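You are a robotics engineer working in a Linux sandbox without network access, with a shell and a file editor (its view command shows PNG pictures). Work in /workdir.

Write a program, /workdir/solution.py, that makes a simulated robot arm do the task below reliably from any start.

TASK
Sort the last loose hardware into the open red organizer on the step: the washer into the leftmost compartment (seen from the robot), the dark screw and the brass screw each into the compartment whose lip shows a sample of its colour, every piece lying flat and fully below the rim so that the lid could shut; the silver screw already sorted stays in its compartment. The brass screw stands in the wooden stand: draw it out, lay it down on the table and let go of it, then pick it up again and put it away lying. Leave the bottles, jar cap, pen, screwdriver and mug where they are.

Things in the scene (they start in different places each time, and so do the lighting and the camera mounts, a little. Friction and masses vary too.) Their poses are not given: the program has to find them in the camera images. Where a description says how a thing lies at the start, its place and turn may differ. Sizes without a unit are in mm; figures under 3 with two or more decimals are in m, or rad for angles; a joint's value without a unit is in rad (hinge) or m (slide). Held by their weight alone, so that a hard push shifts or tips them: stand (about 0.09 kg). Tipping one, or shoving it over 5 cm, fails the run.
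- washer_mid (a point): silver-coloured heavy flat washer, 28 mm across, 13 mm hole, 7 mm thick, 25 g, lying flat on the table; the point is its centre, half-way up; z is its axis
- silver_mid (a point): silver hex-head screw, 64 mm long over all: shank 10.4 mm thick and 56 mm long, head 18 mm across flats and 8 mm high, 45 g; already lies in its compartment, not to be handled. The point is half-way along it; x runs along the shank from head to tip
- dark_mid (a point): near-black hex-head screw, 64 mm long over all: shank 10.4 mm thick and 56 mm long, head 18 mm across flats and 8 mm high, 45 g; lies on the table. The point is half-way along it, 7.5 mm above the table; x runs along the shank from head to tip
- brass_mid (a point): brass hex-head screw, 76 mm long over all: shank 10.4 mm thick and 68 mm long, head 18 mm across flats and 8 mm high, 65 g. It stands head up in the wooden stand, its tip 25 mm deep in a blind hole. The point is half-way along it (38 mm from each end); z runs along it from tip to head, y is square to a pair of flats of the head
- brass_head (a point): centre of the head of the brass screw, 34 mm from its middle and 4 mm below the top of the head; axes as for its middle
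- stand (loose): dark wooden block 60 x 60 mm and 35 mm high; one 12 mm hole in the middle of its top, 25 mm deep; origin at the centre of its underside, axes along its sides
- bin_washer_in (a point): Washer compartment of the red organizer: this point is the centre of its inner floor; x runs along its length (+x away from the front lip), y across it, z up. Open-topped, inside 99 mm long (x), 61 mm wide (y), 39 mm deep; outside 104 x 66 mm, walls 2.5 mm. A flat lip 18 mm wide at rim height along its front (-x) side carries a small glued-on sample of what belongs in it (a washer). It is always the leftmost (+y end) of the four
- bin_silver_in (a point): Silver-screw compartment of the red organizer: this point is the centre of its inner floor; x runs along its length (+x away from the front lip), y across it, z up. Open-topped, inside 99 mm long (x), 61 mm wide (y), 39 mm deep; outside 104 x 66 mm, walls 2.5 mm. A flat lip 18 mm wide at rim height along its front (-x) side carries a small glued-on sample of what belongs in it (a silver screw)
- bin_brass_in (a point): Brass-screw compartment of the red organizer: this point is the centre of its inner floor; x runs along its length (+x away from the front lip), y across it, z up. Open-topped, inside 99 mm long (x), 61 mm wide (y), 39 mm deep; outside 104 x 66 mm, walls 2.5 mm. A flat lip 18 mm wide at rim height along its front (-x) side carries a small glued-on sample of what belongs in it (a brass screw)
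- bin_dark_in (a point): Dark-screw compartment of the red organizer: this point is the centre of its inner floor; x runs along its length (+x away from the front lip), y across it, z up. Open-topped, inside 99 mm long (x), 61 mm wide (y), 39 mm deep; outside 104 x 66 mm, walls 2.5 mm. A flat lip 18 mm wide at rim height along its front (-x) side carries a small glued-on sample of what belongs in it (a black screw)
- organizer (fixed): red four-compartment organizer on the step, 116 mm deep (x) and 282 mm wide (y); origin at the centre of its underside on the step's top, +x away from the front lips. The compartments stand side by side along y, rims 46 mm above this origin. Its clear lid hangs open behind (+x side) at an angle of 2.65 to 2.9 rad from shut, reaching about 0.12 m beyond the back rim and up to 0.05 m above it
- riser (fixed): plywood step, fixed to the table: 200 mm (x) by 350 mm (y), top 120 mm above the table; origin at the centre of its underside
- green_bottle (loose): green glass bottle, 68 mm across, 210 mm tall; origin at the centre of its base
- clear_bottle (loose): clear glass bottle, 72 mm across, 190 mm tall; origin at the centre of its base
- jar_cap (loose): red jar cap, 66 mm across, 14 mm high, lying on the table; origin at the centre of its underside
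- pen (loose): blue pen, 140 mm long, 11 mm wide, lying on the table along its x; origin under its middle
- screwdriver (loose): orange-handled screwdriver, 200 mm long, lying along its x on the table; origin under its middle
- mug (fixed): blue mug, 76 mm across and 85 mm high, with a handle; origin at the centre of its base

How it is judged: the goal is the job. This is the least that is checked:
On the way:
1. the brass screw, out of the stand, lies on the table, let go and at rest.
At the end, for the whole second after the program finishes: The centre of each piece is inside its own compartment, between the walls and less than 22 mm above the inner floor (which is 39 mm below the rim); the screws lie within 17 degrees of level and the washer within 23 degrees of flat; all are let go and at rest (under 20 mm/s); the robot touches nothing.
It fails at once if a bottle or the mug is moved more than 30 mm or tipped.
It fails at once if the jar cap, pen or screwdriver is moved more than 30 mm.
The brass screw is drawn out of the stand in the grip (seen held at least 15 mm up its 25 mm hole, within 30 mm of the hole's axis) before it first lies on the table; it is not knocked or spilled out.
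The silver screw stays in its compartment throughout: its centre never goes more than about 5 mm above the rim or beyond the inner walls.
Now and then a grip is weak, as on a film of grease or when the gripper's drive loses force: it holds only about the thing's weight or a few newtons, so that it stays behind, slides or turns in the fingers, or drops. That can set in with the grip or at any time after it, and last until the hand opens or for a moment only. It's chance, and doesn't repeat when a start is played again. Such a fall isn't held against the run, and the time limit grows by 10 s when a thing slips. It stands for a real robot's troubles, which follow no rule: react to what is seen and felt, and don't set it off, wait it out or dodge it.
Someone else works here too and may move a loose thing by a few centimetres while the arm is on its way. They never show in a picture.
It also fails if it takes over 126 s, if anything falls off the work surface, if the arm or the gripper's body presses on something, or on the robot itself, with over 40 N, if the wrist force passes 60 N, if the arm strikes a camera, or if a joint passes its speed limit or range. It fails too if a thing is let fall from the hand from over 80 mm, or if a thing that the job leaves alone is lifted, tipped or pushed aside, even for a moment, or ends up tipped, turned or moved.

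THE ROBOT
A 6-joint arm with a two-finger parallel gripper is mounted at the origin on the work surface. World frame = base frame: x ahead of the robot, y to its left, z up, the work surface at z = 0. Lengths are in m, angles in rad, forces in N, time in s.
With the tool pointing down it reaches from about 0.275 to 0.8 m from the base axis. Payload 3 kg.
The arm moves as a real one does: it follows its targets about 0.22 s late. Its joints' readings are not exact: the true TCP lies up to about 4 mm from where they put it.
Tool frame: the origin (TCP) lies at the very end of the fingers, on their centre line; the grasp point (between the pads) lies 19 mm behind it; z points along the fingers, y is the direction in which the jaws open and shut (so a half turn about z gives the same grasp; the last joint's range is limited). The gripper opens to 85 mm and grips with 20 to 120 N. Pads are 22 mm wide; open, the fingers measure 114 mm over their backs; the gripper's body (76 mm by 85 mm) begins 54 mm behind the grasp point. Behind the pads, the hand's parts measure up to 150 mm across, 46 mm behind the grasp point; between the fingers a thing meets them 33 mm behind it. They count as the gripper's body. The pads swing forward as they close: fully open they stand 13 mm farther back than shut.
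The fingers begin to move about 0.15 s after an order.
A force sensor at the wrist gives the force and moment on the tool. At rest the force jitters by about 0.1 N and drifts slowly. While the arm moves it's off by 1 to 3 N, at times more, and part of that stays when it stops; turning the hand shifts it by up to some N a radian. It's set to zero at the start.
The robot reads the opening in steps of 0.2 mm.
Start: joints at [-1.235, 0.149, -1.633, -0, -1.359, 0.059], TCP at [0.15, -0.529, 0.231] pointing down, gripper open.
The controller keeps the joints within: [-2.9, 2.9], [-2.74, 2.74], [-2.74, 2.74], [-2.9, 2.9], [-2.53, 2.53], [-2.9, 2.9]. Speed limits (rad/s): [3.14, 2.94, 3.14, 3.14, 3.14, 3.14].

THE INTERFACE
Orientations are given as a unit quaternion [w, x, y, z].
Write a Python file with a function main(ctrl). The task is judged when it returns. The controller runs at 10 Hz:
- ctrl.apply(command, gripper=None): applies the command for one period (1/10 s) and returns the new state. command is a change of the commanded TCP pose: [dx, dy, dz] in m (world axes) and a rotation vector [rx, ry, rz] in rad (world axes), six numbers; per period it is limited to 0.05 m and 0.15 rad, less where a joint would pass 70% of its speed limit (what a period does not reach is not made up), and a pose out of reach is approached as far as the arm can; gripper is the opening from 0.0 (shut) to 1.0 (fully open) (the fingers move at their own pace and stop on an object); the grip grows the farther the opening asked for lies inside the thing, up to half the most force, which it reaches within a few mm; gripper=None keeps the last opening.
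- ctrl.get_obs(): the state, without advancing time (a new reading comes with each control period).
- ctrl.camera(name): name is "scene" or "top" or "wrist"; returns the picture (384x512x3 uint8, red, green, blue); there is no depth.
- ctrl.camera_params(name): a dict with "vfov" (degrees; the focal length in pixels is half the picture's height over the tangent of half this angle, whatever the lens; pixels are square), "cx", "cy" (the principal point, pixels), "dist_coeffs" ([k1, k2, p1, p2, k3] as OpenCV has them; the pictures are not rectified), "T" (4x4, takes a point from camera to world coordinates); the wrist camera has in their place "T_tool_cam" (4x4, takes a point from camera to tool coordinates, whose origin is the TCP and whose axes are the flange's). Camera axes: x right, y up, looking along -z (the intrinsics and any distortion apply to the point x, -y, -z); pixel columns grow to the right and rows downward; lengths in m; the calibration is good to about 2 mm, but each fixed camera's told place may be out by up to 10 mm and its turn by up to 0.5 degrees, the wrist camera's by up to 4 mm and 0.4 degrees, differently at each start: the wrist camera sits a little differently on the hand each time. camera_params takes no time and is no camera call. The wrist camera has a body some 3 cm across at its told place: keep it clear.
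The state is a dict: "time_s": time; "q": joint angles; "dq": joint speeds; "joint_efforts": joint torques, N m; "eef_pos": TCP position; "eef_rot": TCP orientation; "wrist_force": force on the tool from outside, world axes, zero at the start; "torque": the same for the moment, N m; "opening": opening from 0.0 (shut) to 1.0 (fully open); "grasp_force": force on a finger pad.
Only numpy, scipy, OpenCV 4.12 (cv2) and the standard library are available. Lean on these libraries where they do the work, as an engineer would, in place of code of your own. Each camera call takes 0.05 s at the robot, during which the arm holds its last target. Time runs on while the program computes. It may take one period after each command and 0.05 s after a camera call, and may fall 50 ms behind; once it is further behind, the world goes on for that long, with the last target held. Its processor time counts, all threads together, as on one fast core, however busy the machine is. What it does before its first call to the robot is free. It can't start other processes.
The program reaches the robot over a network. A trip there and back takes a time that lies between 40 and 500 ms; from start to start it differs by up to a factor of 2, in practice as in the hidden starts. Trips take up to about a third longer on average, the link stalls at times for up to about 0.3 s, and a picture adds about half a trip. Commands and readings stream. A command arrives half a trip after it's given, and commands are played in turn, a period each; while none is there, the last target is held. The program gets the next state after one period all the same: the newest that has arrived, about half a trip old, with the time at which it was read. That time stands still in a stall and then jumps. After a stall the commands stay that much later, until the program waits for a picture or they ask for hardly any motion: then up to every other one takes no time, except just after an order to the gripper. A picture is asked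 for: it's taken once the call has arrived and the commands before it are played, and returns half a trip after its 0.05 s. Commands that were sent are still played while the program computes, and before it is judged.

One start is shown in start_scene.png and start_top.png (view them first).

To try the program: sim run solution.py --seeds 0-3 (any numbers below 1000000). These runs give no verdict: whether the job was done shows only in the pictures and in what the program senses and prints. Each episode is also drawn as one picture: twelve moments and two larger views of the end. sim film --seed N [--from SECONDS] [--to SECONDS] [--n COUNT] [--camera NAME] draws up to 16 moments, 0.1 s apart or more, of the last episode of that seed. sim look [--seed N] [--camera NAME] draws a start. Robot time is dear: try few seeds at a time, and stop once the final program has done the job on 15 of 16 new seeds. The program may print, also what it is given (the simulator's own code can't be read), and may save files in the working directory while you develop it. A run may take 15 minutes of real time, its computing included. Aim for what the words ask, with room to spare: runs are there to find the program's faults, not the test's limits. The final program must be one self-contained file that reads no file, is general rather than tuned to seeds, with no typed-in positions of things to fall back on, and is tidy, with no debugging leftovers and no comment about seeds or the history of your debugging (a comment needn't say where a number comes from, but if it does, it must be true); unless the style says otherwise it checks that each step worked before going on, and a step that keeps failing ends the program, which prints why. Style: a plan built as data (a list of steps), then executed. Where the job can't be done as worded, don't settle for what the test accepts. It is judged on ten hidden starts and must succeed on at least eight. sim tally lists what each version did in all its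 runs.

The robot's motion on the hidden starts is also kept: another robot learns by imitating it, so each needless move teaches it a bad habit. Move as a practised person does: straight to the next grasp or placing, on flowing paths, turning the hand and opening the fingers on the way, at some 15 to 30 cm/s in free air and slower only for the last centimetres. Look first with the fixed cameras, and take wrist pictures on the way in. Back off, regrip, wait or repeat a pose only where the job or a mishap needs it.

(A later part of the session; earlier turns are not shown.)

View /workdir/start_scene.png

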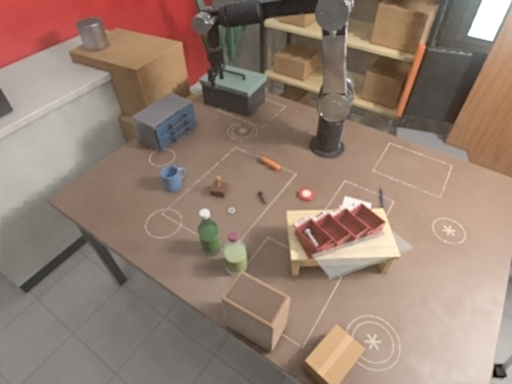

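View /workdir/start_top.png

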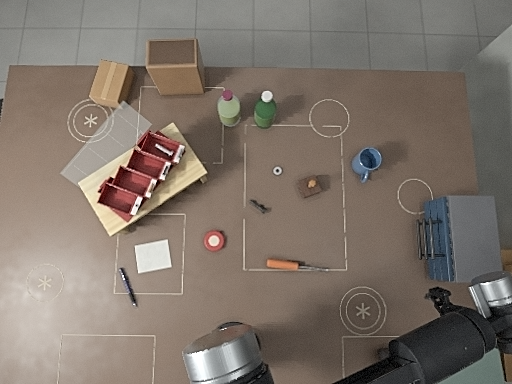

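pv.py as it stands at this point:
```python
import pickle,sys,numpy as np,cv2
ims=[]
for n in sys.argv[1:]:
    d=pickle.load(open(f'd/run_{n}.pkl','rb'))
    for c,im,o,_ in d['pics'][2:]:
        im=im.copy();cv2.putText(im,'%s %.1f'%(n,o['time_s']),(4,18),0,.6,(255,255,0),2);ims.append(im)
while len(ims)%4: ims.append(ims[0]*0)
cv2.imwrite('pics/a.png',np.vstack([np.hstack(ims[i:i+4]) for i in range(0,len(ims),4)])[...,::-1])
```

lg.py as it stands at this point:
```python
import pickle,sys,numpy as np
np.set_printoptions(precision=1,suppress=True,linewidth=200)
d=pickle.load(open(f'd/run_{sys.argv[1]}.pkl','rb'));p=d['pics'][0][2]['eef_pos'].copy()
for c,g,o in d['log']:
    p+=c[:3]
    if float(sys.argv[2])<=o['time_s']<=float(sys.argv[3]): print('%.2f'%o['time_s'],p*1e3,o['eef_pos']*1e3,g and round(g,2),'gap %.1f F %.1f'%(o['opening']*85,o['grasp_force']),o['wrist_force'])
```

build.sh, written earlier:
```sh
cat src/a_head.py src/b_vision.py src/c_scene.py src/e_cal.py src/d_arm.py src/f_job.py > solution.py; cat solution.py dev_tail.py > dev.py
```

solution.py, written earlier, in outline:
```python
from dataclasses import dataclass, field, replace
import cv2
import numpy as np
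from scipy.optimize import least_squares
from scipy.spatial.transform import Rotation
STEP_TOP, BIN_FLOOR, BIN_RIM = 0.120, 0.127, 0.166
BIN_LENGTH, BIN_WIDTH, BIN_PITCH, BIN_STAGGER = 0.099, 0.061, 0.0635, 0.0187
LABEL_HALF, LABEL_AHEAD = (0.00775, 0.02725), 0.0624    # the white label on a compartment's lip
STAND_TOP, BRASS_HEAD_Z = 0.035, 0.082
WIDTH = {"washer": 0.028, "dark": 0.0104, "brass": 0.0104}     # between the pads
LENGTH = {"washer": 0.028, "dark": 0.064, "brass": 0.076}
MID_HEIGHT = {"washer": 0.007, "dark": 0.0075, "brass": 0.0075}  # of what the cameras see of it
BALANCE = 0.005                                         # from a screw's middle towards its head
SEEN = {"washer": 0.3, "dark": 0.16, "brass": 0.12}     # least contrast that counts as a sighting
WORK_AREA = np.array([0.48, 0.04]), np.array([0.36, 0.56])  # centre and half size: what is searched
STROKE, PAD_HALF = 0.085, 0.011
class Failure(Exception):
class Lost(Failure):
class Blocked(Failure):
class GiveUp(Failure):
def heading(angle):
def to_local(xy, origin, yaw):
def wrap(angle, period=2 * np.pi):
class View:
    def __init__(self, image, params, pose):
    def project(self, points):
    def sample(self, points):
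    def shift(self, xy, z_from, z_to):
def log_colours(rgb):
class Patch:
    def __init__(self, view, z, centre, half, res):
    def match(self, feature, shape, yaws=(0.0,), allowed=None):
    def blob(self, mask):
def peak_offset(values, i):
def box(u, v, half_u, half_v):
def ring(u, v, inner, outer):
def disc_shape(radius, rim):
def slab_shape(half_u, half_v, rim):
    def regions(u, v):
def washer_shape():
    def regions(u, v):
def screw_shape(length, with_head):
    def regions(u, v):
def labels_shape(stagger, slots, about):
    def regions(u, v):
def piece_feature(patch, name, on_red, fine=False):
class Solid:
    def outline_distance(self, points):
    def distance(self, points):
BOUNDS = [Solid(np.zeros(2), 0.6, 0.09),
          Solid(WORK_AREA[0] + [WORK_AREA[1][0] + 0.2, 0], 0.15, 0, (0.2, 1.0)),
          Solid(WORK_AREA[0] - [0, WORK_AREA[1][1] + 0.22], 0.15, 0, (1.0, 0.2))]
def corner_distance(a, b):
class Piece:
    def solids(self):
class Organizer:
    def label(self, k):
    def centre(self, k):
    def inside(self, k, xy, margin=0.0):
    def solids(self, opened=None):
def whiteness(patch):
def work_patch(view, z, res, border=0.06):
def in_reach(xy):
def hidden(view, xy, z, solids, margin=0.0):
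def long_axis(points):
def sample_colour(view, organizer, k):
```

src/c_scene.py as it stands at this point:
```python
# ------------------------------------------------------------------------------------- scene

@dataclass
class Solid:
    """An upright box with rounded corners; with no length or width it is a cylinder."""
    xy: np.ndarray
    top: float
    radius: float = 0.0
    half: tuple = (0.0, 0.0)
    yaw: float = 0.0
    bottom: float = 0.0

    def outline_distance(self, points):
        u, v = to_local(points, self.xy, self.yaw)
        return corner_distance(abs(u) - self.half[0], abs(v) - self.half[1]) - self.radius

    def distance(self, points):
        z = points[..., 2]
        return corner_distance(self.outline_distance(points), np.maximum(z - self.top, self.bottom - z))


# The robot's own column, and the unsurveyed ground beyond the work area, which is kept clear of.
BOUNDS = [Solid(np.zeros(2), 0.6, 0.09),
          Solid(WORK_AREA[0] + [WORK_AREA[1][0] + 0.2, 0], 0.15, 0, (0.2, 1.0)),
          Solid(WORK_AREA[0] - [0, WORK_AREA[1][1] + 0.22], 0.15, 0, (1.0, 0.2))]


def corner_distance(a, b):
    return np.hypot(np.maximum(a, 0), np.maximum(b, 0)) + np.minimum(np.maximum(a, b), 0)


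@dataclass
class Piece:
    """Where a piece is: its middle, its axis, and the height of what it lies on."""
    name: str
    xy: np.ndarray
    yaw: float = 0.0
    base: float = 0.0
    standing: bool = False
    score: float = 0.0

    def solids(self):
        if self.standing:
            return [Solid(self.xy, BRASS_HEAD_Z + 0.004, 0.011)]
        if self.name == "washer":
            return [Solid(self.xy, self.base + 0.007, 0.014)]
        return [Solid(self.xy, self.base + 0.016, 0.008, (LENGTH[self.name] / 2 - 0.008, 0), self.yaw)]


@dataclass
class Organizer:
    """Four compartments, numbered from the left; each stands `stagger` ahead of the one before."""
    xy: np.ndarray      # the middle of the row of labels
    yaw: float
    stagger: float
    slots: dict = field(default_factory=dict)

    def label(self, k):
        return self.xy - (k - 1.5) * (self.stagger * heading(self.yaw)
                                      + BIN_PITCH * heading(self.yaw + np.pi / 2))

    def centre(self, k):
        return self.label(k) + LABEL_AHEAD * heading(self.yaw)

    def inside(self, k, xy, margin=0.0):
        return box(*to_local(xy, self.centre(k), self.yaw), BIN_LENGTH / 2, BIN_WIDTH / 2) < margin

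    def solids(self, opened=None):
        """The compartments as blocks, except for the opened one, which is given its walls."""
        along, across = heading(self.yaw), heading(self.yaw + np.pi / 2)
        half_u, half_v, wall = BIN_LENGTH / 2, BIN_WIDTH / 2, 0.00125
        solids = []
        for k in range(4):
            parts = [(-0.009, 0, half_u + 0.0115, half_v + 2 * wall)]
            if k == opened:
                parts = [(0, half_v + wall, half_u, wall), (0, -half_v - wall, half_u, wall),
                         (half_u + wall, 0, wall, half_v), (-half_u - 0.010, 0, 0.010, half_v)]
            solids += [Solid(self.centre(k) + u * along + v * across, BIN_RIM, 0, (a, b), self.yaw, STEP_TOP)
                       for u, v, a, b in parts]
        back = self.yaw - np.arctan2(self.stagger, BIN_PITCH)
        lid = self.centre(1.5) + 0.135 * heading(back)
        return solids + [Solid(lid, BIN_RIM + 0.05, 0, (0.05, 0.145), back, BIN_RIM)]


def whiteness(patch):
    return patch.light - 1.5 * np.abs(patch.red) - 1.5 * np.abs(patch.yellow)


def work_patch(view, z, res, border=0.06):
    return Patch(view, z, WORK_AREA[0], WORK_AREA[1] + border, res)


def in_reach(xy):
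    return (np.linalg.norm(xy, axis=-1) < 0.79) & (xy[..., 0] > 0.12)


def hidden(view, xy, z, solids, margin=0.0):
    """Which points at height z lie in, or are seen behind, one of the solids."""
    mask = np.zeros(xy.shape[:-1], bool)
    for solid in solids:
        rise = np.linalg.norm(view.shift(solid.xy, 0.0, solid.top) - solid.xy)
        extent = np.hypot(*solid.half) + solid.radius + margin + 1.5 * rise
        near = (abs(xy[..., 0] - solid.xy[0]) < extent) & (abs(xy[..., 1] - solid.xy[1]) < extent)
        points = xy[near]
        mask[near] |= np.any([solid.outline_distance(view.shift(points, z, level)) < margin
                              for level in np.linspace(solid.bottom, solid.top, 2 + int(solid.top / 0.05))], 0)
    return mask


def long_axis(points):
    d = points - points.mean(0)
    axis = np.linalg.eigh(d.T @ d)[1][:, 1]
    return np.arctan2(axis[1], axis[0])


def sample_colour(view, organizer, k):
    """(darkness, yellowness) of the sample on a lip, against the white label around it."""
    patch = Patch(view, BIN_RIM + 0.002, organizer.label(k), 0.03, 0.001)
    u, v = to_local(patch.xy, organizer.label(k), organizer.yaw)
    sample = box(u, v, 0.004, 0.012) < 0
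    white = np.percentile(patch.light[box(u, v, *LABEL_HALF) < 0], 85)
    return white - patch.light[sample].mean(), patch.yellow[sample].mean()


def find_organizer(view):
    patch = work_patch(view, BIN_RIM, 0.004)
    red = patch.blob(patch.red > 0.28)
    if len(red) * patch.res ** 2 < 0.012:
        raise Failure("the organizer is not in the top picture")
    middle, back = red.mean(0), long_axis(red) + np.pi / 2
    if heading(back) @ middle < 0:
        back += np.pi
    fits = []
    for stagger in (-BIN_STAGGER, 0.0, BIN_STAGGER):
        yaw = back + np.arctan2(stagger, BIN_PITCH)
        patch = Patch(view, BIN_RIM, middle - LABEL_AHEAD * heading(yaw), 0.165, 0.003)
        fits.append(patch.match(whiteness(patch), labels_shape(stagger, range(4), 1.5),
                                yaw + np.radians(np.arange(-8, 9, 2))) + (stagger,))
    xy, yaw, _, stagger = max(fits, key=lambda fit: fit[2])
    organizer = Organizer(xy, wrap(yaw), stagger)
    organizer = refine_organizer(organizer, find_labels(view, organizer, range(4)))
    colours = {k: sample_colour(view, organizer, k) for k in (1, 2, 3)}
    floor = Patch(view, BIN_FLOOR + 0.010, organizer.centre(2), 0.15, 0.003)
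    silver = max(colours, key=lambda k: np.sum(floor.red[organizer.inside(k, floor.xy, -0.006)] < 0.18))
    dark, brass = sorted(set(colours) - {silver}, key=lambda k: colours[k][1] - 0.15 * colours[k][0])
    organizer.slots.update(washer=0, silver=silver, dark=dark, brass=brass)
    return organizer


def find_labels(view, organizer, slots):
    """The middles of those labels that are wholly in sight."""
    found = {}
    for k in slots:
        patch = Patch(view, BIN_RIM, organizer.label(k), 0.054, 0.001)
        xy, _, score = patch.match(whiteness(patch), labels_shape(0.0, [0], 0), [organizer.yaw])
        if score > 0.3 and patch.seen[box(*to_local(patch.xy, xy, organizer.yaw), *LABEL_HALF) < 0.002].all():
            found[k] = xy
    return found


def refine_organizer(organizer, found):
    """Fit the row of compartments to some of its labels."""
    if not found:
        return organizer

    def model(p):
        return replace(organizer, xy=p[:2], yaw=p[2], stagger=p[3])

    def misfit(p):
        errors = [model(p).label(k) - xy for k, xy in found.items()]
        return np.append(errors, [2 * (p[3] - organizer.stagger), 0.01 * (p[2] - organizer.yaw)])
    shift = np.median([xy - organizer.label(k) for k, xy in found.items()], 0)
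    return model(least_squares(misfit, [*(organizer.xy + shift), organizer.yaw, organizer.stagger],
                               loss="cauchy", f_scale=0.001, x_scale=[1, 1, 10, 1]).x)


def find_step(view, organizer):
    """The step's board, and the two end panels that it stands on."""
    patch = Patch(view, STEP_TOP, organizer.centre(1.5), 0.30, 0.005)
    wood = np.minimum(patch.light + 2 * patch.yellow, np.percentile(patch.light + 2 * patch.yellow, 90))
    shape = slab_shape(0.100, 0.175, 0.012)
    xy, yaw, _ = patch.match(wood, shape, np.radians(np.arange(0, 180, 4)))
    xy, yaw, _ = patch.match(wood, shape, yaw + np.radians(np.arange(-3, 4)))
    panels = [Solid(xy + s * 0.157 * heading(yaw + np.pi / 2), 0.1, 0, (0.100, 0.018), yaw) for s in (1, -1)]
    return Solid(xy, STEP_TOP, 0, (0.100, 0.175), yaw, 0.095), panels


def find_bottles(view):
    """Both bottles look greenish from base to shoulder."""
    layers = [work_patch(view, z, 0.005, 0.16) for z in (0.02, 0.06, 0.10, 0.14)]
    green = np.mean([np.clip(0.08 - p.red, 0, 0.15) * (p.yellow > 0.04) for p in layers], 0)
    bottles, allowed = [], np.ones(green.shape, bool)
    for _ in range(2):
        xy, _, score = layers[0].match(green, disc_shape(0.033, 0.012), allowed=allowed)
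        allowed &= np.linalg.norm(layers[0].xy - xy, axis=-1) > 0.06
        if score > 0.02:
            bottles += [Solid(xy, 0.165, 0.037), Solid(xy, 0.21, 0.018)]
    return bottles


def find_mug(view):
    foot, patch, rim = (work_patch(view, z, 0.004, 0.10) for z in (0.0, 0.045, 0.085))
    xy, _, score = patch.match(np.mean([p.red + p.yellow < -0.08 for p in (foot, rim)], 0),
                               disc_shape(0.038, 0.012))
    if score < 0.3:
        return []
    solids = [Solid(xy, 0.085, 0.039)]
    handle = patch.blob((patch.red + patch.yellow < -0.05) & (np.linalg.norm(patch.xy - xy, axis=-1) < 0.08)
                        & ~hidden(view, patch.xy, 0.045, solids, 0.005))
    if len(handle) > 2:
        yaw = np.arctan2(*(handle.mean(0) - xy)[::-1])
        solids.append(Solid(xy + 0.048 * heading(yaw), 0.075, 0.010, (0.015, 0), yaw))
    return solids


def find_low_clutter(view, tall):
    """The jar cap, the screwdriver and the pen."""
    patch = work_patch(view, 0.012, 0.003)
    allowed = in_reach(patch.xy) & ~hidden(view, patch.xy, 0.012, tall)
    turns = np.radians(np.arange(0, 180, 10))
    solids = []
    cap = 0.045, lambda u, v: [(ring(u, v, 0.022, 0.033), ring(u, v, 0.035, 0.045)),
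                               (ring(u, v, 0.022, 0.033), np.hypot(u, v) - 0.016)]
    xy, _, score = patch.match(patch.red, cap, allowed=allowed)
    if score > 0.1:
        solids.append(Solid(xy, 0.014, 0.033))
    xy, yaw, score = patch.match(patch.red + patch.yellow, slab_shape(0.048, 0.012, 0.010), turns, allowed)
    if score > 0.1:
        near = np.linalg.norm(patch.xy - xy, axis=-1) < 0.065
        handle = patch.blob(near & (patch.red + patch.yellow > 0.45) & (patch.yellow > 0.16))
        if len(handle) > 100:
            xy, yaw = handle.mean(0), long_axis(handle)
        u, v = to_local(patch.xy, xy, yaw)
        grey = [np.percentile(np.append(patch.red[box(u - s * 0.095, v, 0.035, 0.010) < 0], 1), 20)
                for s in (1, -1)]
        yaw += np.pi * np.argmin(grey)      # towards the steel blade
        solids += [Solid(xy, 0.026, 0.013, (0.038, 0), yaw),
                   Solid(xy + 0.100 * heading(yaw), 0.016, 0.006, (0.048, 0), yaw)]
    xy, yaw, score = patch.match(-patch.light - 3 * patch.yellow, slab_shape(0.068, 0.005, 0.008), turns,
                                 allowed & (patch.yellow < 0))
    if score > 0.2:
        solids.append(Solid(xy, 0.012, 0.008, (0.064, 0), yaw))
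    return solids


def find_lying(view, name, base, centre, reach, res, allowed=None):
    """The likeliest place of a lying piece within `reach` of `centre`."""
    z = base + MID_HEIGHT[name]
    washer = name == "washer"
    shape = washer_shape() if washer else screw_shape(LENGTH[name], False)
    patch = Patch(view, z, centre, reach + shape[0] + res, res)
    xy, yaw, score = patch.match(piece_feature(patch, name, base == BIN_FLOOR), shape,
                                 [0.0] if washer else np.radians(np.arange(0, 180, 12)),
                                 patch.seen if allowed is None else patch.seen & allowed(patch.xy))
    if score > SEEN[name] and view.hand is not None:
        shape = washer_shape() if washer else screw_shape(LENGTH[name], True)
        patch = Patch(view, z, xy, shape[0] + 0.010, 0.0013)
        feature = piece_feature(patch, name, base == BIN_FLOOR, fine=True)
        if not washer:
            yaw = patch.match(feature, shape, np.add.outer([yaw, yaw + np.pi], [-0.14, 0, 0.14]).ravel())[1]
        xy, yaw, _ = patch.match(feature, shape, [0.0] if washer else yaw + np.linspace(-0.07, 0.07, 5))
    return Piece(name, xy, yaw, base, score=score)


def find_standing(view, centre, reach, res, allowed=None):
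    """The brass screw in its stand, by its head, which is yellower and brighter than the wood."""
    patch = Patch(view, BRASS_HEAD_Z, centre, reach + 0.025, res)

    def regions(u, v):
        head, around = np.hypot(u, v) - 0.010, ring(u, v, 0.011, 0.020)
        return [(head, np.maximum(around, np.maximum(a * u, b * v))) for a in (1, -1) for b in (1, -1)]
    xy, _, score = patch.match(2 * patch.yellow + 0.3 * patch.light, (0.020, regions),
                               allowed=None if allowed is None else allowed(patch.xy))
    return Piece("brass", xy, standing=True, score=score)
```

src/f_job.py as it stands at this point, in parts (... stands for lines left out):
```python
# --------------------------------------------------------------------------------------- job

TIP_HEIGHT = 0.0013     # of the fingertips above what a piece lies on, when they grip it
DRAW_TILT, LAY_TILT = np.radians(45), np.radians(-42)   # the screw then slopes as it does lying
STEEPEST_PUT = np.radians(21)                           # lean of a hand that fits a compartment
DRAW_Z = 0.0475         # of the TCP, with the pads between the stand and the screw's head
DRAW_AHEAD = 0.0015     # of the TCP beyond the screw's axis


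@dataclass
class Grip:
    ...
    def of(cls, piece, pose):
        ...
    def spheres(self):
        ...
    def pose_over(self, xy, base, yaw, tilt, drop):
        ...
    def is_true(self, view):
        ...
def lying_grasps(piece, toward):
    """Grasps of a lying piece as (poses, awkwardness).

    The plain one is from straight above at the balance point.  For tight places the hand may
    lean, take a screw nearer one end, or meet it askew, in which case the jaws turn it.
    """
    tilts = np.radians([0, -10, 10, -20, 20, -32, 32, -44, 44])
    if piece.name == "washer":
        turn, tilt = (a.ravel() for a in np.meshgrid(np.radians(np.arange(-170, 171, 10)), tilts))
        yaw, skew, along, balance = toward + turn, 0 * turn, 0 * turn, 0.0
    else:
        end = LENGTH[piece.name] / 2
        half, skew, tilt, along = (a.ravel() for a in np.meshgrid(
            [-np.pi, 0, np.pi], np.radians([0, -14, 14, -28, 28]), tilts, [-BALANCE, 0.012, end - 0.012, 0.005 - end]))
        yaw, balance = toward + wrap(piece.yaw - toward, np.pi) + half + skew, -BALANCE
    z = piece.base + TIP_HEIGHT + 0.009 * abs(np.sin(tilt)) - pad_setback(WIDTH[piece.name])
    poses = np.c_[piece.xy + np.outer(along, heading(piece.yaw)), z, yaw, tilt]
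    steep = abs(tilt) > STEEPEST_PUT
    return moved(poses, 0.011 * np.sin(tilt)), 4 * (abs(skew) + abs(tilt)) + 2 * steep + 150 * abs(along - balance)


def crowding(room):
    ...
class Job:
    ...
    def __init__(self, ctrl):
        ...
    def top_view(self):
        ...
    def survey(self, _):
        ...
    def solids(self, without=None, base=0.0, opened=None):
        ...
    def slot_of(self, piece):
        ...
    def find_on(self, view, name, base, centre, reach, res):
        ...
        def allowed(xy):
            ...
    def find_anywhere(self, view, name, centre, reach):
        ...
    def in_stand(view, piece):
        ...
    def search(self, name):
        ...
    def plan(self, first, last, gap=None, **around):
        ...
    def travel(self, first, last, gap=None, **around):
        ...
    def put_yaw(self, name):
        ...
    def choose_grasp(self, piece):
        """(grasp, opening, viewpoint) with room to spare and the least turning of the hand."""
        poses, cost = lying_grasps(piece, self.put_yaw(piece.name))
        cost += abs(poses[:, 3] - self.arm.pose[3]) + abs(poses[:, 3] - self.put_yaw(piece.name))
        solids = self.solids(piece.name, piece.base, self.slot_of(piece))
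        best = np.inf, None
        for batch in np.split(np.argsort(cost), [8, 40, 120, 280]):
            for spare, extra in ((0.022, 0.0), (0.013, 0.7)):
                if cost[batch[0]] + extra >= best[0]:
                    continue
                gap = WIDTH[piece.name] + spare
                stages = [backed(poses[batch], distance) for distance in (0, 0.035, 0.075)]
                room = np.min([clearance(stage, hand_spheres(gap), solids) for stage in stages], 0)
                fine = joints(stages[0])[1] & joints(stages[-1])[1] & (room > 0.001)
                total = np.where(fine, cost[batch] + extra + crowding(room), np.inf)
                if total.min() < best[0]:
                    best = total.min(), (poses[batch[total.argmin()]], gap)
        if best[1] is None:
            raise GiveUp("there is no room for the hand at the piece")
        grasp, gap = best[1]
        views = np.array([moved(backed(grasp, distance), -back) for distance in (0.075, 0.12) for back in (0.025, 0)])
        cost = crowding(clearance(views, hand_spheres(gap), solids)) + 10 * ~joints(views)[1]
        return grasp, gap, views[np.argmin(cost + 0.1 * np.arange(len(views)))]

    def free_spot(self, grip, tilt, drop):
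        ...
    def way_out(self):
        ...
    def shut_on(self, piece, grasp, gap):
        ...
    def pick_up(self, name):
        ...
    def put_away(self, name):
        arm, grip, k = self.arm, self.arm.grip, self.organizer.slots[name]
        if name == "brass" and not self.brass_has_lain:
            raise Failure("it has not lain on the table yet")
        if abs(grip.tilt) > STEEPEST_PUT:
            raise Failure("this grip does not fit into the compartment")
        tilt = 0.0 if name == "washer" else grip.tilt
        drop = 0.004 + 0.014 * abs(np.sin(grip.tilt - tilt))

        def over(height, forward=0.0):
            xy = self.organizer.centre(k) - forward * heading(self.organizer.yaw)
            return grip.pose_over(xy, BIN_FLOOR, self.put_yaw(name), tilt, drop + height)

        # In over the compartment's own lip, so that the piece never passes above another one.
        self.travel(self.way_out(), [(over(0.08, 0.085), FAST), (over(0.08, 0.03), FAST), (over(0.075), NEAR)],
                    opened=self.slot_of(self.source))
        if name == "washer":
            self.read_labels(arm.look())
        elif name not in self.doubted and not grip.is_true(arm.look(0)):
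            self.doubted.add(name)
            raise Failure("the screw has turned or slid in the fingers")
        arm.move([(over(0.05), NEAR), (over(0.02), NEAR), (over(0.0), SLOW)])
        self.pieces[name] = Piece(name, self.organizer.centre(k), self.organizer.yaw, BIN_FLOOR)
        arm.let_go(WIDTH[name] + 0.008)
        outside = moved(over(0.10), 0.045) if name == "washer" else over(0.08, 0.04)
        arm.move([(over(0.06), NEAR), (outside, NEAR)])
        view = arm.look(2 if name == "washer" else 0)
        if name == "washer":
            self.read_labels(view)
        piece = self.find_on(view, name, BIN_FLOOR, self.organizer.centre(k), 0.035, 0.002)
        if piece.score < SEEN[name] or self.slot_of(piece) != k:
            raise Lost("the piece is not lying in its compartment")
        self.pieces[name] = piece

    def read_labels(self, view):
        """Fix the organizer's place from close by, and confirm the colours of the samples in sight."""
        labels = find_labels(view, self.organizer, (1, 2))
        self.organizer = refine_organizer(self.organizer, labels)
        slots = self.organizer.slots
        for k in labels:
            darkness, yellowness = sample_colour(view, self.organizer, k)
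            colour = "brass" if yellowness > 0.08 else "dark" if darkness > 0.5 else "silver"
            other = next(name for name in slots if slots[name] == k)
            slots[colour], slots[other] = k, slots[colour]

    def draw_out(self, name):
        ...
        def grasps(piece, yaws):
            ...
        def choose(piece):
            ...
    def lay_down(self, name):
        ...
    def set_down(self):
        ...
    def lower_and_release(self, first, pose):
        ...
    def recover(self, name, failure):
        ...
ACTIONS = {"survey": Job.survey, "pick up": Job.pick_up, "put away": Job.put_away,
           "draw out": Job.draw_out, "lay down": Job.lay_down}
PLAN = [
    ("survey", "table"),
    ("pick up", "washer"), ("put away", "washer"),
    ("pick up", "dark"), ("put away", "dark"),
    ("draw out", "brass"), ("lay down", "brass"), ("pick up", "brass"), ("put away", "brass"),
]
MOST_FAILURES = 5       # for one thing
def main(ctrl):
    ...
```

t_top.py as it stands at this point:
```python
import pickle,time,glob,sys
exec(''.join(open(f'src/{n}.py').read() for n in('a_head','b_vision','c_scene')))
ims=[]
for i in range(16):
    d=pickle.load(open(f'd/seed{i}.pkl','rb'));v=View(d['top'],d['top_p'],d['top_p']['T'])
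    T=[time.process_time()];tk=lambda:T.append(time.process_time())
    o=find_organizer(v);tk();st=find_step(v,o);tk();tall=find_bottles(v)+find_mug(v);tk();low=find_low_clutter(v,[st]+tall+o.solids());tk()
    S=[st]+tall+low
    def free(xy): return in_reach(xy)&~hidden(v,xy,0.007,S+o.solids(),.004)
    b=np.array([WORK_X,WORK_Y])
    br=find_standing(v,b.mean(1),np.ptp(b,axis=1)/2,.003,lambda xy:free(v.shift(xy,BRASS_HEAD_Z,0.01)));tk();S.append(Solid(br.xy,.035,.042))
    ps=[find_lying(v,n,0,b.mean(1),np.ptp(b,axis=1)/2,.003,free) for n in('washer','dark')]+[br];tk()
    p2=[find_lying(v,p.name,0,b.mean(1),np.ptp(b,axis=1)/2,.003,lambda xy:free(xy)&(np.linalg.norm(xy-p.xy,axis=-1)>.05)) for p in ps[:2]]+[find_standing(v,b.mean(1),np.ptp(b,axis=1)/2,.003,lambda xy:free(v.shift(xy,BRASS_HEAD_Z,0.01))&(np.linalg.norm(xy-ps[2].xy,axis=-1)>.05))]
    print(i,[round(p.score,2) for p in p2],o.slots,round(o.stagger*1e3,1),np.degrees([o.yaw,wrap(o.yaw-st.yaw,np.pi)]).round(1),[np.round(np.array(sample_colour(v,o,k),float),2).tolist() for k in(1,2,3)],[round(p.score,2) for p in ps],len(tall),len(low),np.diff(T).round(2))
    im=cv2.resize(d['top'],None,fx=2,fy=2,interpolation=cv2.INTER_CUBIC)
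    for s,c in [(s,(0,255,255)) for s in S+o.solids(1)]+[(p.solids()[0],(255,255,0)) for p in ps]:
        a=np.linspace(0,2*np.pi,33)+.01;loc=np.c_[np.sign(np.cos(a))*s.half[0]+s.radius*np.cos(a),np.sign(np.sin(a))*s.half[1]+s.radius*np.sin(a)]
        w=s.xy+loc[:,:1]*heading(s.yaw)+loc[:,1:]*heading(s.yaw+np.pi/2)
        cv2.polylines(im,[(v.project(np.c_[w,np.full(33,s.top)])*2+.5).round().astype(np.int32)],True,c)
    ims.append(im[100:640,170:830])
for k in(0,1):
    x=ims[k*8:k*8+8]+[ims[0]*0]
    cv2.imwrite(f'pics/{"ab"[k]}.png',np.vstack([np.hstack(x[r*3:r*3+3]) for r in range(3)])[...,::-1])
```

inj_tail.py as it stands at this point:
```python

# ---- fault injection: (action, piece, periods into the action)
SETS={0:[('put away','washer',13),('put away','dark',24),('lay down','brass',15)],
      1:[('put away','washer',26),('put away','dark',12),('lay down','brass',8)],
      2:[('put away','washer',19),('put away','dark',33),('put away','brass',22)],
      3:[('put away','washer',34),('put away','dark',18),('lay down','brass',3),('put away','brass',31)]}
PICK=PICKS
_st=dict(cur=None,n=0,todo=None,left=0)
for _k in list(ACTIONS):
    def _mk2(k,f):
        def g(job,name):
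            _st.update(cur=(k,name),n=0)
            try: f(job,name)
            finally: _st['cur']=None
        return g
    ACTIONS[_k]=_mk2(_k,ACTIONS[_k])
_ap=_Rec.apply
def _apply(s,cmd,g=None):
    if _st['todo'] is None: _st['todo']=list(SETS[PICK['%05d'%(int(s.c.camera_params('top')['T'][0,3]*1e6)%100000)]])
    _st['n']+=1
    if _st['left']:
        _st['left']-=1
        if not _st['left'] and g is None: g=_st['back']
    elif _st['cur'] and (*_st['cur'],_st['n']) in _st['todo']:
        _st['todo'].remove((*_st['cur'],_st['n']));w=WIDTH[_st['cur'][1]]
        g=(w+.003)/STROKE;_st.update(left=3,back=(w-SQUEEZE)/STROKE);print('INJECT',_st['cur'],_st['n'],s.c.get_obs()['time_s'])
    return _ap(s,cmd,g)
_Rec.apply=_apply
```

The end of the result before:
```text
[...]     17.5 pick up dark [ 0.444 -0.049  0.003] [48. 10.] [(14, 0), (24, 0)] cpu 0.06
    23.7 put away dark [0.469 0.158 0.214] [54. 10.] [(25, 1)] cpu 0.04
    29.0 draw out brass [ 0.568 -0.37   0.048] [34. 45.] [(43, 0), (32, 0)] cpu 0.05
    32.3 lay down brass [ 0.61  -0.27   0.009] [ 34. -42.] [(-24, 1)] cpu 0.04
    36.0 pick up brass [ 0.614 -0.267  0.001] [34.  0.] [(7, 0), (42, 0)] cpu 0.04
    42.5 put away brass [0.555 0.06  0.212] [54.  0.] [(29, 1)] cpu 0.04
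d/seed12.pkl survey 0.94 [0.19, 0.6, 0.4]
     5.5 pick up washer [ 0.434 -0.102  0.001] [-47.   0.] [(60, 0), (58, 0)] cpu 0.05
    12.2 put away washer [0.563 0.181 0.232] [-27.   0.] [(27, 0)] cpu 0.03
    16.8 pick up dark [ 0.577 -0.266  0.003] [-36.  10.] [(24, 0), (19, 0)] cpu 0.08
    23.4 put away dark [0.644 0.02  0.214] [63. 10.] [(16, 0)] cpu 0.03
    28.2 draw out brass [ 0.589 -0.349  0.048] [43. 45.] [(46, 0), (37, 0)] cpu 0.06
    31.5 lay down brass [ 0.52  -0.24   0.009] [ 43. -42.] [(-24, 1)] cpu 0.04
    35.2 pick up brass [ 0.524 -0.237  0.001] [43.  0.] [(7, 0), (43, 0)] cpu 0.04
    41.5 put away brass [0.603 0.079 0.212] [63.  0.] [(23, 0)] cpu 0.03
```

```bash
cd /workdir; cat > sub.py <<'E'
def sub(f,*pairs):
    s=open(f).read()
    for a,b in pairs:
        assert s.count(a)==1,(f,a,s.count(a)); s=s.replace(a,b)
    open(f,'w').write(s)
E
python3 - <<'E'
from sub import sub
sub('src/c_scene.py',('''    silver = max(colours, key=lambda k: np.sum(floor.red[organizer.inside(k, floor.xy, -0.006)] < 0.18))
''','''    reds = {k: floor.red[organizer.inside(k, floor.xy, -0.006)] for k in colours}
    silver = min(reds, key=lambda k: np.percentile(reds[k], 6) / np.percentile(reds[k], 70))
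'''))
sub('src/f_job.py',
('''            colour = "brass" if yellowness > 0.08 else "dark" if darkness > 0.5 else "silver"
            other = next(name for name in slots if slots[name] == k)
            slots[colour], slots[other] = k, slots[colour]
''','''            believed = next(name for name in slots if slots[name] == k)
            if yellowness > 0.09:
                seen = "brass"
            elif darkness > 0.65:
                seen = "dark"
            else:       # silver, or a dark sample with a glint on it
                seen = "silver" if believed == "brass" else believed
            slots[seen], slots[believed] = k, slots[seen]
'''),
('"""Grasps of a lying piece as (poses, awkwardness).','"""Grasps of a lying piece as (poses, awkwardness, least opening).'),
('''    steep = abs(tilt) > STEEPEST_PUT
    return moved(poses, 0.011 * np.sin(tilt)), 4 * (abs(skew) + abs(tilt)) + 2 * steep + 150 * abs(along - balance)
''','''    on_head = along < -FARTHEST_PUT
    regrip = (abs(tilt) > STEEPEST_PUT) | (abs(along) > FARTHEST_PUT)
    awkwardness = 4 * (abs(skew) + abs(tilt)) + 150 * abs(along - balance) + 2 * regrip
    opening = WIDTH[piece.name] + 0.007 + 0.010 * on_head + 2 * PAD_HALF * abs(np.tan(skew))
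    return moved(poses, PAD_HALF * np.sin(tilt)), awkwardness, opening
'''),
("poses, cost = lying_grasps","poses, cost, opening = lying_grasps"),
("& (room > 0.001)\n","& (room > 0.001) & (opening[batch] < gap)\n"),
("STEEPEST_PUT = np.radians(21)                           # lean of a hand that fits a compartment","STEEPEST_PUT, FARTHEST_PUT = np.radians(21), 0.022      # lean and offset of a grip that fits a compartment"),
("if abs(grip.tilt) > STEEPEST_PUT:","if abs(grip.tilt) > STEEPEST_PUT or abs(grip.middle[0]) > FARTHEST_PUT:"),
('''        self.travel(self.way_out(), [(over(0.08, 0.085), FAST), (over(0.08, 0.03), FAST), (over(0.075), NEAR)],
''','''        height = 0.08 if clearance(over(0.08, 0.085)[None], arm.spheres(), self.clutter)[0] > ROOM else 0.11
        self.travel(self.way_out(), [(over(height, 0.085), FAST), (over(height, 0.03), FAST), (over(0.075), NEAR)],
'''))
E
sh build.sh; python3 t_plan.py d/seed{0..15}.pkl > /tmp/o; grep -E "FAIL|Error" /tmp/o; python3 - <<'E'
import pickle
from solution import *
for i in range(16):
    d=pickle.load(open(f'd/seed{i}.pkl','rb'));print(i,find_organizer(View(d['top'],d['top_p'],d['top_p']['T'])).slots)
E
cat > inj_sets.py <<'E'
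import re
s=open('inj_tail.py').read()
s=s.replace('PICKS','{"13239":0,"87615":1,"97769":2,"23167":3}').replace("g=(w+.003)/STROKE","g=(w+.002)/STROKE")
open('inj.py','w').write(open('dev.py').read()+s)
E
python3 inj_sets.py; sim run inj.py --seeds 4-6 | grep -v -- "-9.0)"
```

```text
0 {'washer': 0, 'silver': 1, 'dark': 2, 'brass': 3}
1 {'washer': 0, 'silver': 2, 'dark': 1, 'brass': 3}
2 {'washer': 0, 'silver': 2, 'dark': 1, 'brass': 3}
3 {'washer': 0, 'silver': 1, 'dark': 2, 'brass': 3}
4 {'washer': 0, 'silver': 2, 'dark': 1, 'brass': 3}
5 {'washer': 0, 'silver': 3, 'dark': 2, 'brass': 1}
6 {'washer': 0, 'silver': 1, 'dark': 2, 'brass': 3}
7 {'washer': 0, 'silver': 1, 'dark': 3, 'brass': 2}
8 {'washer': 0, 'silver': 1, 'dark': 3, 'brass': 2}
9 {'washer': 0, 'silver': 1, 'dark': 3, 'brass': 2}
10 {'washer': 0, 'silver': 3, 'dark': 2, 'brass': 1}
11 {'washer': 0, 'silver': 2, 'dark': 1, 'brass': 3}
12 {'washer': 0, 'silver': 1, 'dark': 3, 'brass': 2}
13 {'washer': 0, 'silver': 2, 'dark': 3, 'brass': 1}
14 {'washer': 0, 'silver': 1, 'dark': 3, 'brass': 2}
15 {'washer': 0, 'silver': 3, 'dark': 2, 'brass': 1}
seed 4: ran (31.37 s, 0.7 s of it while the program computed)
  peaks (forces smoothed over 0.04 s; joint_speed as a share of its limit): {'wrist_N': 23.57, 'joint_speed': 0.37}
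  printed:
       . ({0: array([ 1. , -0.5]), 1: array([-1.9,  0.9]), 2: array([-1.5,  0.9]), 3: array([-2.3,  1.2])}, {})
       . (1, array([1.008, 0.039], dtype=float32))
       . (2, array([0.199, 0.007], dtype=float32))
       . (3, array([0.346, 0.096], dtype=float32))
       . ('brass', array([ 0.532, -0.296]), 0, 0.0, 0.18)
       . ('washer', array([ 0.486, -0.203]), 0, 0.0, 0.62)
       . ('dark', array([ 0.385, -0.237]), 36, 0.0, 0.35)
    0.7 survey table [ 0.15  -0.529  0.231 -1.294  0.   ] gap 85.0 F 0
       . ('washer', array([ 0.486, -0.197]), 0, 0.0, 0.74)
    6.4 pick up washer [ 0.486 -0.197  0.001 -0.949  0.   ] gap 25.6 F 31
    INJECT ('put away', 'washer') 26 8.8667
    9.9 s, put away washer: the piece slipped out of the fingers
       . ('washer', array([0.407, 0.246]), 0, 0.0, 0.22)
       . ('washer', array([0.482, 0.37 ]), 0, 0.12, 0.16)
       . ('washer', array([0.517, 0.306]), 0, 0.127, 1.44)
       . ('dark', array([ 0.384, -0.231]), 216, 0.0, 0.39)
    16.8 pick up dark [ 0.388 -0.228  0.001  0.628  0.   ] gap 8.1 F 49
    INJECT ('put away', 'dark') 12 17.825
    18.9 s, put away dark: the piece slipped out of the fingers
       . ('dark', array([ 0.423, -0.049]), 234, 0.0, 0.37)
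       . ('dark', array([ 0.423, -0.048]), 236, 0.0, 0.43)
    25.0 pick up dark [ 0.426 -0.043  0.001  0.978  0.   ] gap 7.9 F 50
    29.8 s, put away dark: the hand ran into something
    29.8 s, pick up dark: there is no room for the hand at the piece
    Stopping: 'pick up dark' cannot be done.
    log 87615
seed 5: ran (24.32 s, 0.23 s of it while the program computed)
  peaks (forces smoothed over 0.04 s; joint_speed as a share of its limit): {'wrist_N': 54.71, 'joint_speed': 0.42}
  printed:
       . ({0: array([-1.1, -1.4]), 1: array([ 0.4, -1.2]), 2: array([-0.2, -0.1]), 3: array([1.2, 3.1])}, {})
       . (1, array([0.456, 0.086], dtype=float32))
       . (2, array([0.707, 0.015], dtype=float32))
       . (3, array([0.203, 0.004], dtype=float32))
       . ('brass', array([ 0.568, -0.306]), 0, 0.0, 0.16)
       . ('washer', array([ 0.458, -0.077]), 0, 0.0, 0.65)
       . ('dark', array([ 0.429, -0.23 ]), 60, 0.0, 0.32)
    1.0 survey table [ 0.15  -0.529  0.231 -1.294  0.   ] gap 85.0 F 0
       . ('washer', array([ 0.455, -0.07 ]), 0, 0.0, 0.73)
    6.9 pick up washer [ 0.455 -0.07   0.001 -0.895  0.   ] gap 25.2 F 32
    INJECT ('put away', 'washer') 19 8.675
    10.1 s, put away washer: the piece slipped out of the fingers
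       . ('washer', array([0.435, 0.213]), 0, 0.0, 0.3)
       . ('washer', array([0.54 , 0.358]), 0, 0.12, 0.17)
       . ('washer', array([0.522, 0.243]), 0, 0.127, 1.33)
       . ('dark', array([ 0.427, -0.223]), 48, 0.0, 0.3)
    17.2 pick up dark [ 0.424 -0.227  0.001  0.837  0.   ] gap 8.5 F 36
    INJECT ('put away', 'dark') 33 20.9583
    22.7 s, put away dark: the hand ran into something
    22.7 s, pick up dark: there is no room for the hand at the piece
    Stopping: 'pick up dark' cannot be done.
    log 97769
seed 6: ran (13.97 s, 0.44 s of it while the program computed)
  peaks (forces smoothed over 0.04 s; joint_speed as a share of its limit): {'wrist_N': 8.74, 'joint_speed': 0.19}
  printed:
       . ({0: array([0.5, 0.8]), 1: array([-0.6,  0.3]), 2: array([-1.3, -0.2]), 3: array([-1.8, -0. ])}, {})
       . (1, array([0.165, 0.009], dtype=float32))
       . (2, array([0.687, 0.032], dtype=float32))
       . (3, array([0.34 , 0.099], dtype=float32))
       . ('brass', array([ 0.526, -0.413]), 0, 0.0, 0.2)
       . ('washer', array([ 0.436, -0.178]), 0, 0.0, 0.52)
       . ('dark', array([0.662, 0.111]), 144, 0.0, 0.21)
    0.6 survey table [ 0.15  -0.529  0.231 -1.294  0.   ] gap 85.0 F 0
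       . ('washer', array([ 0.436, -0.18 ]), 0, 0.0, 0.8)
    5.8 pick up washer [ 0.436 -0.18   0.001 -0.456  0.   ] gap 25.6 F 32
       . ({1: array([ 0.1, -4.3])}, {'washer': 0, 'silver': 1, 'dark': 2, 'brass': 3})
       . (1, array([ 0.207, -0.016], dtype=float32))
    INJECT ('put away', 'washer') 34 9.5917
       . ({1: array([-0.1, -1. ]), 2: array([-0.1, -0.9])}, {'washer': 0, 'silver': 1, 'dark': 2, 'brass': 3})
       . (1, array([ 0.177, -0.013], dtype=float32))
       . (2, array([ 0.986, -0.007], dtype=float32))
       . ('washer', array([0.449, 0.173]), 0, 0.127, 1.3)
    12.5 put away washer [ 0.489  0.152  0.232 -0.456  0.   ] gap 36.0 F 0
    12.5 s, pick up dark: there is no room for the hand at the piece
    Stopping: 'pick up dark' cannot be done.
    log 23167
seed 4 drawn, picture: /workdir/pics/film_44_4.png
seed 5 drawn, picture: /workdir/pics/film_44_5.png
seed 6 drawn, picture: /workdir/pics/film_44_6.png
3 run
```

```bash
cd /workdir; python3 pv.py 87615 97769; python3 lg.py 87615 26.8 30; echo; python3 lg.py 97769 19.8 23
```

View /workdir/pics/a.png

```text
26.93 [552.8 247.4 208.9] [499.3 153.6 193.1] None gap 7.9 F 49.3 [0.2 0.3 0.3]
27.02 [556.9 253.3 207.4] [507.5 171.6 203.3] None gap 7.9 F 49.3 [0.6 0.1 0.1]
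27.12 [557.8 254.6 207.1] [520.1 195.  211.8] None gap 7.9 F 49.3 [-0.4  1.5 -1.1]
27.22 [557.2 253.7 207.3] [531.1 213.3 214.4] None gap 7.9 F 49.3 [1.6 1.8 0.4]
27.33 [557.1 253.5 207.3] [542.9 232.1 213.6] None gap 7.9 F 49.3 [ 2.   0.9 -1.1]
27.88 [557.1 253.5 206.3] [556.8 252.8 208.2] None gap 7.9 F 49.3 [ 0.8  0.1 -0.3]
27.99 [557.1 253.5 200.2] [556.9 253.  208.1] None gap 7.9 F 49.3 [ 0.4 -0.1 -0.4]
28.07 [557.1 253.5 188. ] [557.  253.1 208. ] None gap 7.9 F 49.3 [ 0.6  0.1 -0.4]
28.18 [557.1 253.5 174. ] [557.  253.2 207.7] None gap 7.9 F 49.3 [ 0.5  0.2 -0.6]
28.29 [557.1 253.5 161.2] [556.9 253.2 207. ] None gap 7.9 F 49.3 [ 0.7 -0.2 -0.3]
28.32 [557.1 253.5 150.6] [556.9 253.2 206.6] None gap 7.9 F 49.3 [ 0.4 -0.8 -0.1]
28.48 [557.1 253.5 143.3] [559.2 254.4 194.9] None gap 7.9 F 49.3 [ 0.6  0.  -0.2]
28.57 [557.1 253.5 138. ] [558.  253.8 182.5] None gap 7.9 F 49.3 [ 0.2  0.3 -0.4]
28.68 [557.1 253.5 133.7] [557.3 253.4 168.2] None gap 7.9 F 49.3 [ 0.6 -1.4  0.1]
28.78 [557.1 253.5 131.8] [557.2 253.3 157.4] None gap 7.9 F 49.3 [ 1.   0.5 -1. ]
28.85 [557.1 253.5 132. ] [557.1 253.3 151.7] None gap 7.9 F 49.3 [ 0.9  0.5 -1.2]
28.96 [557.1 253.5 132.3] [557.1 253.3 145.3] None gap 7.9 F 49.3 [ 0.3  0.8 -0.1]
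29.09 [557.1 253.5 132.3] [557.2 253.4 138.9] None gap 7.9 F 49.3 [ 0.8  0.5 -0.2]
29.16 [557.1 253.5 132.3] [557.2 253.3 136.4] 0.22 gap 7.9 F 49.3 [ 0.8  0.7 -0.4]
29.29 [557.1 253.5 132.3] [557.1 253.3 133.7] None gap 7.9 F 49.3 [ 0.8 -0.2 -0.6]
29.36 [557.1 253.5 132.3] [557.1 253.3 133.3] None gap 7.9 F 49.3 [ 0.8  0.2 -0.6]
29.48 [557.1 253.5 133.3] [557.2 253.3 133.2] None gap 7.9 F 49.3 [ 0.8  0.2 -0.5]
29.58 [557.1 253.5 139.4] [557.  253.4 133.1] None gap 15.0 F 8.8 [-10.8   9.    1.9]
29.65 [557.1 253.5 133.3] [555.6 254.7 132.7] None gap 18.2 F 4.5 [-8.4  3.2  6.1]
29.77 [557.1 253.5 132.3] [555.6 254.7 132.7] None gap 18.2 F 4.8 [-9.1  2.2  5. ]

19.88 [625.  166.9 207.3] [608.1 138.2 217.9] None gap 7.9 F 49.5 [0.6 0.7 0. ]
20.56 [625.  166.9 206.3] [624.9 166.5 208.2] None gap 7.9 F 49.5 [ 0.1 -0.9 -0.2]
20.63 [625.  166.9 200.2] [625.  166.5 208.1] None gap 7.9 F 49.5 [ 0.1 -0.7 -0.4]
20.75 [625.  166.9 188. ] [625.  166.5 207.9] None gap 7.9 F 49.5 [ 0.1 -1.  -0.5]
20.86 [625.  166.9 174. ] [625.1 166.5 207.9] None gap 7.9 F 49.5 [ 0.  -0.8 -0.3]
20.96 [625.  166.9 161.2] [625.1 166.5 207.8] None gap 7.9 F 49.5 [ 0.1 -1.  -0.1]
21.05 [625.  166.9 150.6] [625.  166.5 207.5] 0.15 gap 7.9 F 49.5 [-0.  -0.8  0. ]
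21.16 [625.  166.9 143.2] [625.7 166.7 206. ] None gap 7.9 F 49.5 [ 0.2 -1.   1. ]
21.26 [625.  166.9 138. ] [627.3 167.5 198.4] None gap 7.9 F 49.5 [1.1 0.3 1.3]
21.32 [625.  166.9 133.7] [626.5 167.7 189.7] 0.08 gap 7.9 F 49.5 [3.  0.2 1.1]
21.46 [625.  166.9 131.8] [625.2 167.4 171.3] None gap 7.9 F 49.5 [ 0.6 -1.  -1.1]
21.50 [625.  166.9 132. ] [625.1 167.4 166.2] None gap 10.4 F 0.1 [-0.6 -0.5 -0.1]
21.60 [625.  166.9 132.3] [624.9 167.3 155.6] None gap 12.5 F 0.0 [-0.4 -0.8  0.8]
21.76 [625.  166.9 132.3] [624.9 167.3 143.6] None gap 12.5 F 0.0 [ 0.5 -1.5  0.6]
21.86 [625.  166.9 132.3] [624.9 167.3 138.5] 0.22 gap 6.9 F 0.7 [ 0.6 -0.8  1.5]
21.95 [625.  166.9 132.3] [625.7 167.2 137. ] None gap 6.9 F 7.8 [-2.8 -3.  18.5]
22.02 [625.  166.9 132.3] [625.9 167.2 136.9] None gap 6.9 F 8.9 [-4.4 -3.3 21.8]
22.12 [625.  166.9 133.3] [625.9 167.2 136.9] None gap 6.9 F 9.8 [-5.5 -3.9 24.8]
22.25 [625.  166.9 139.4] [626.  167.2 136.8] None gap 6.9 F 10.1 [-5.8 -4.3 26. ]
22.33 [625.  166.9 151.6] [625.6 167.7 135.7] None gap 13.9 F 20.1 [-36.5  17.6  38.9]
22.43 [625.  166.9 139.4] [623.4 168.9 135.3] None gap 18.2 F 11.2 [-20.5   7.5  20.4]
22.56 [625.  166.9 133.3] [623.4 168.9 135.2] None gap 18.2 F 11.0 [-19.3   8.2  24.5]
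22.66 [625.  166.9 132.3] [623.4 168.9 135.2] None gap 18.2 F 11.0 [-19.4   8.2  24.5]
```

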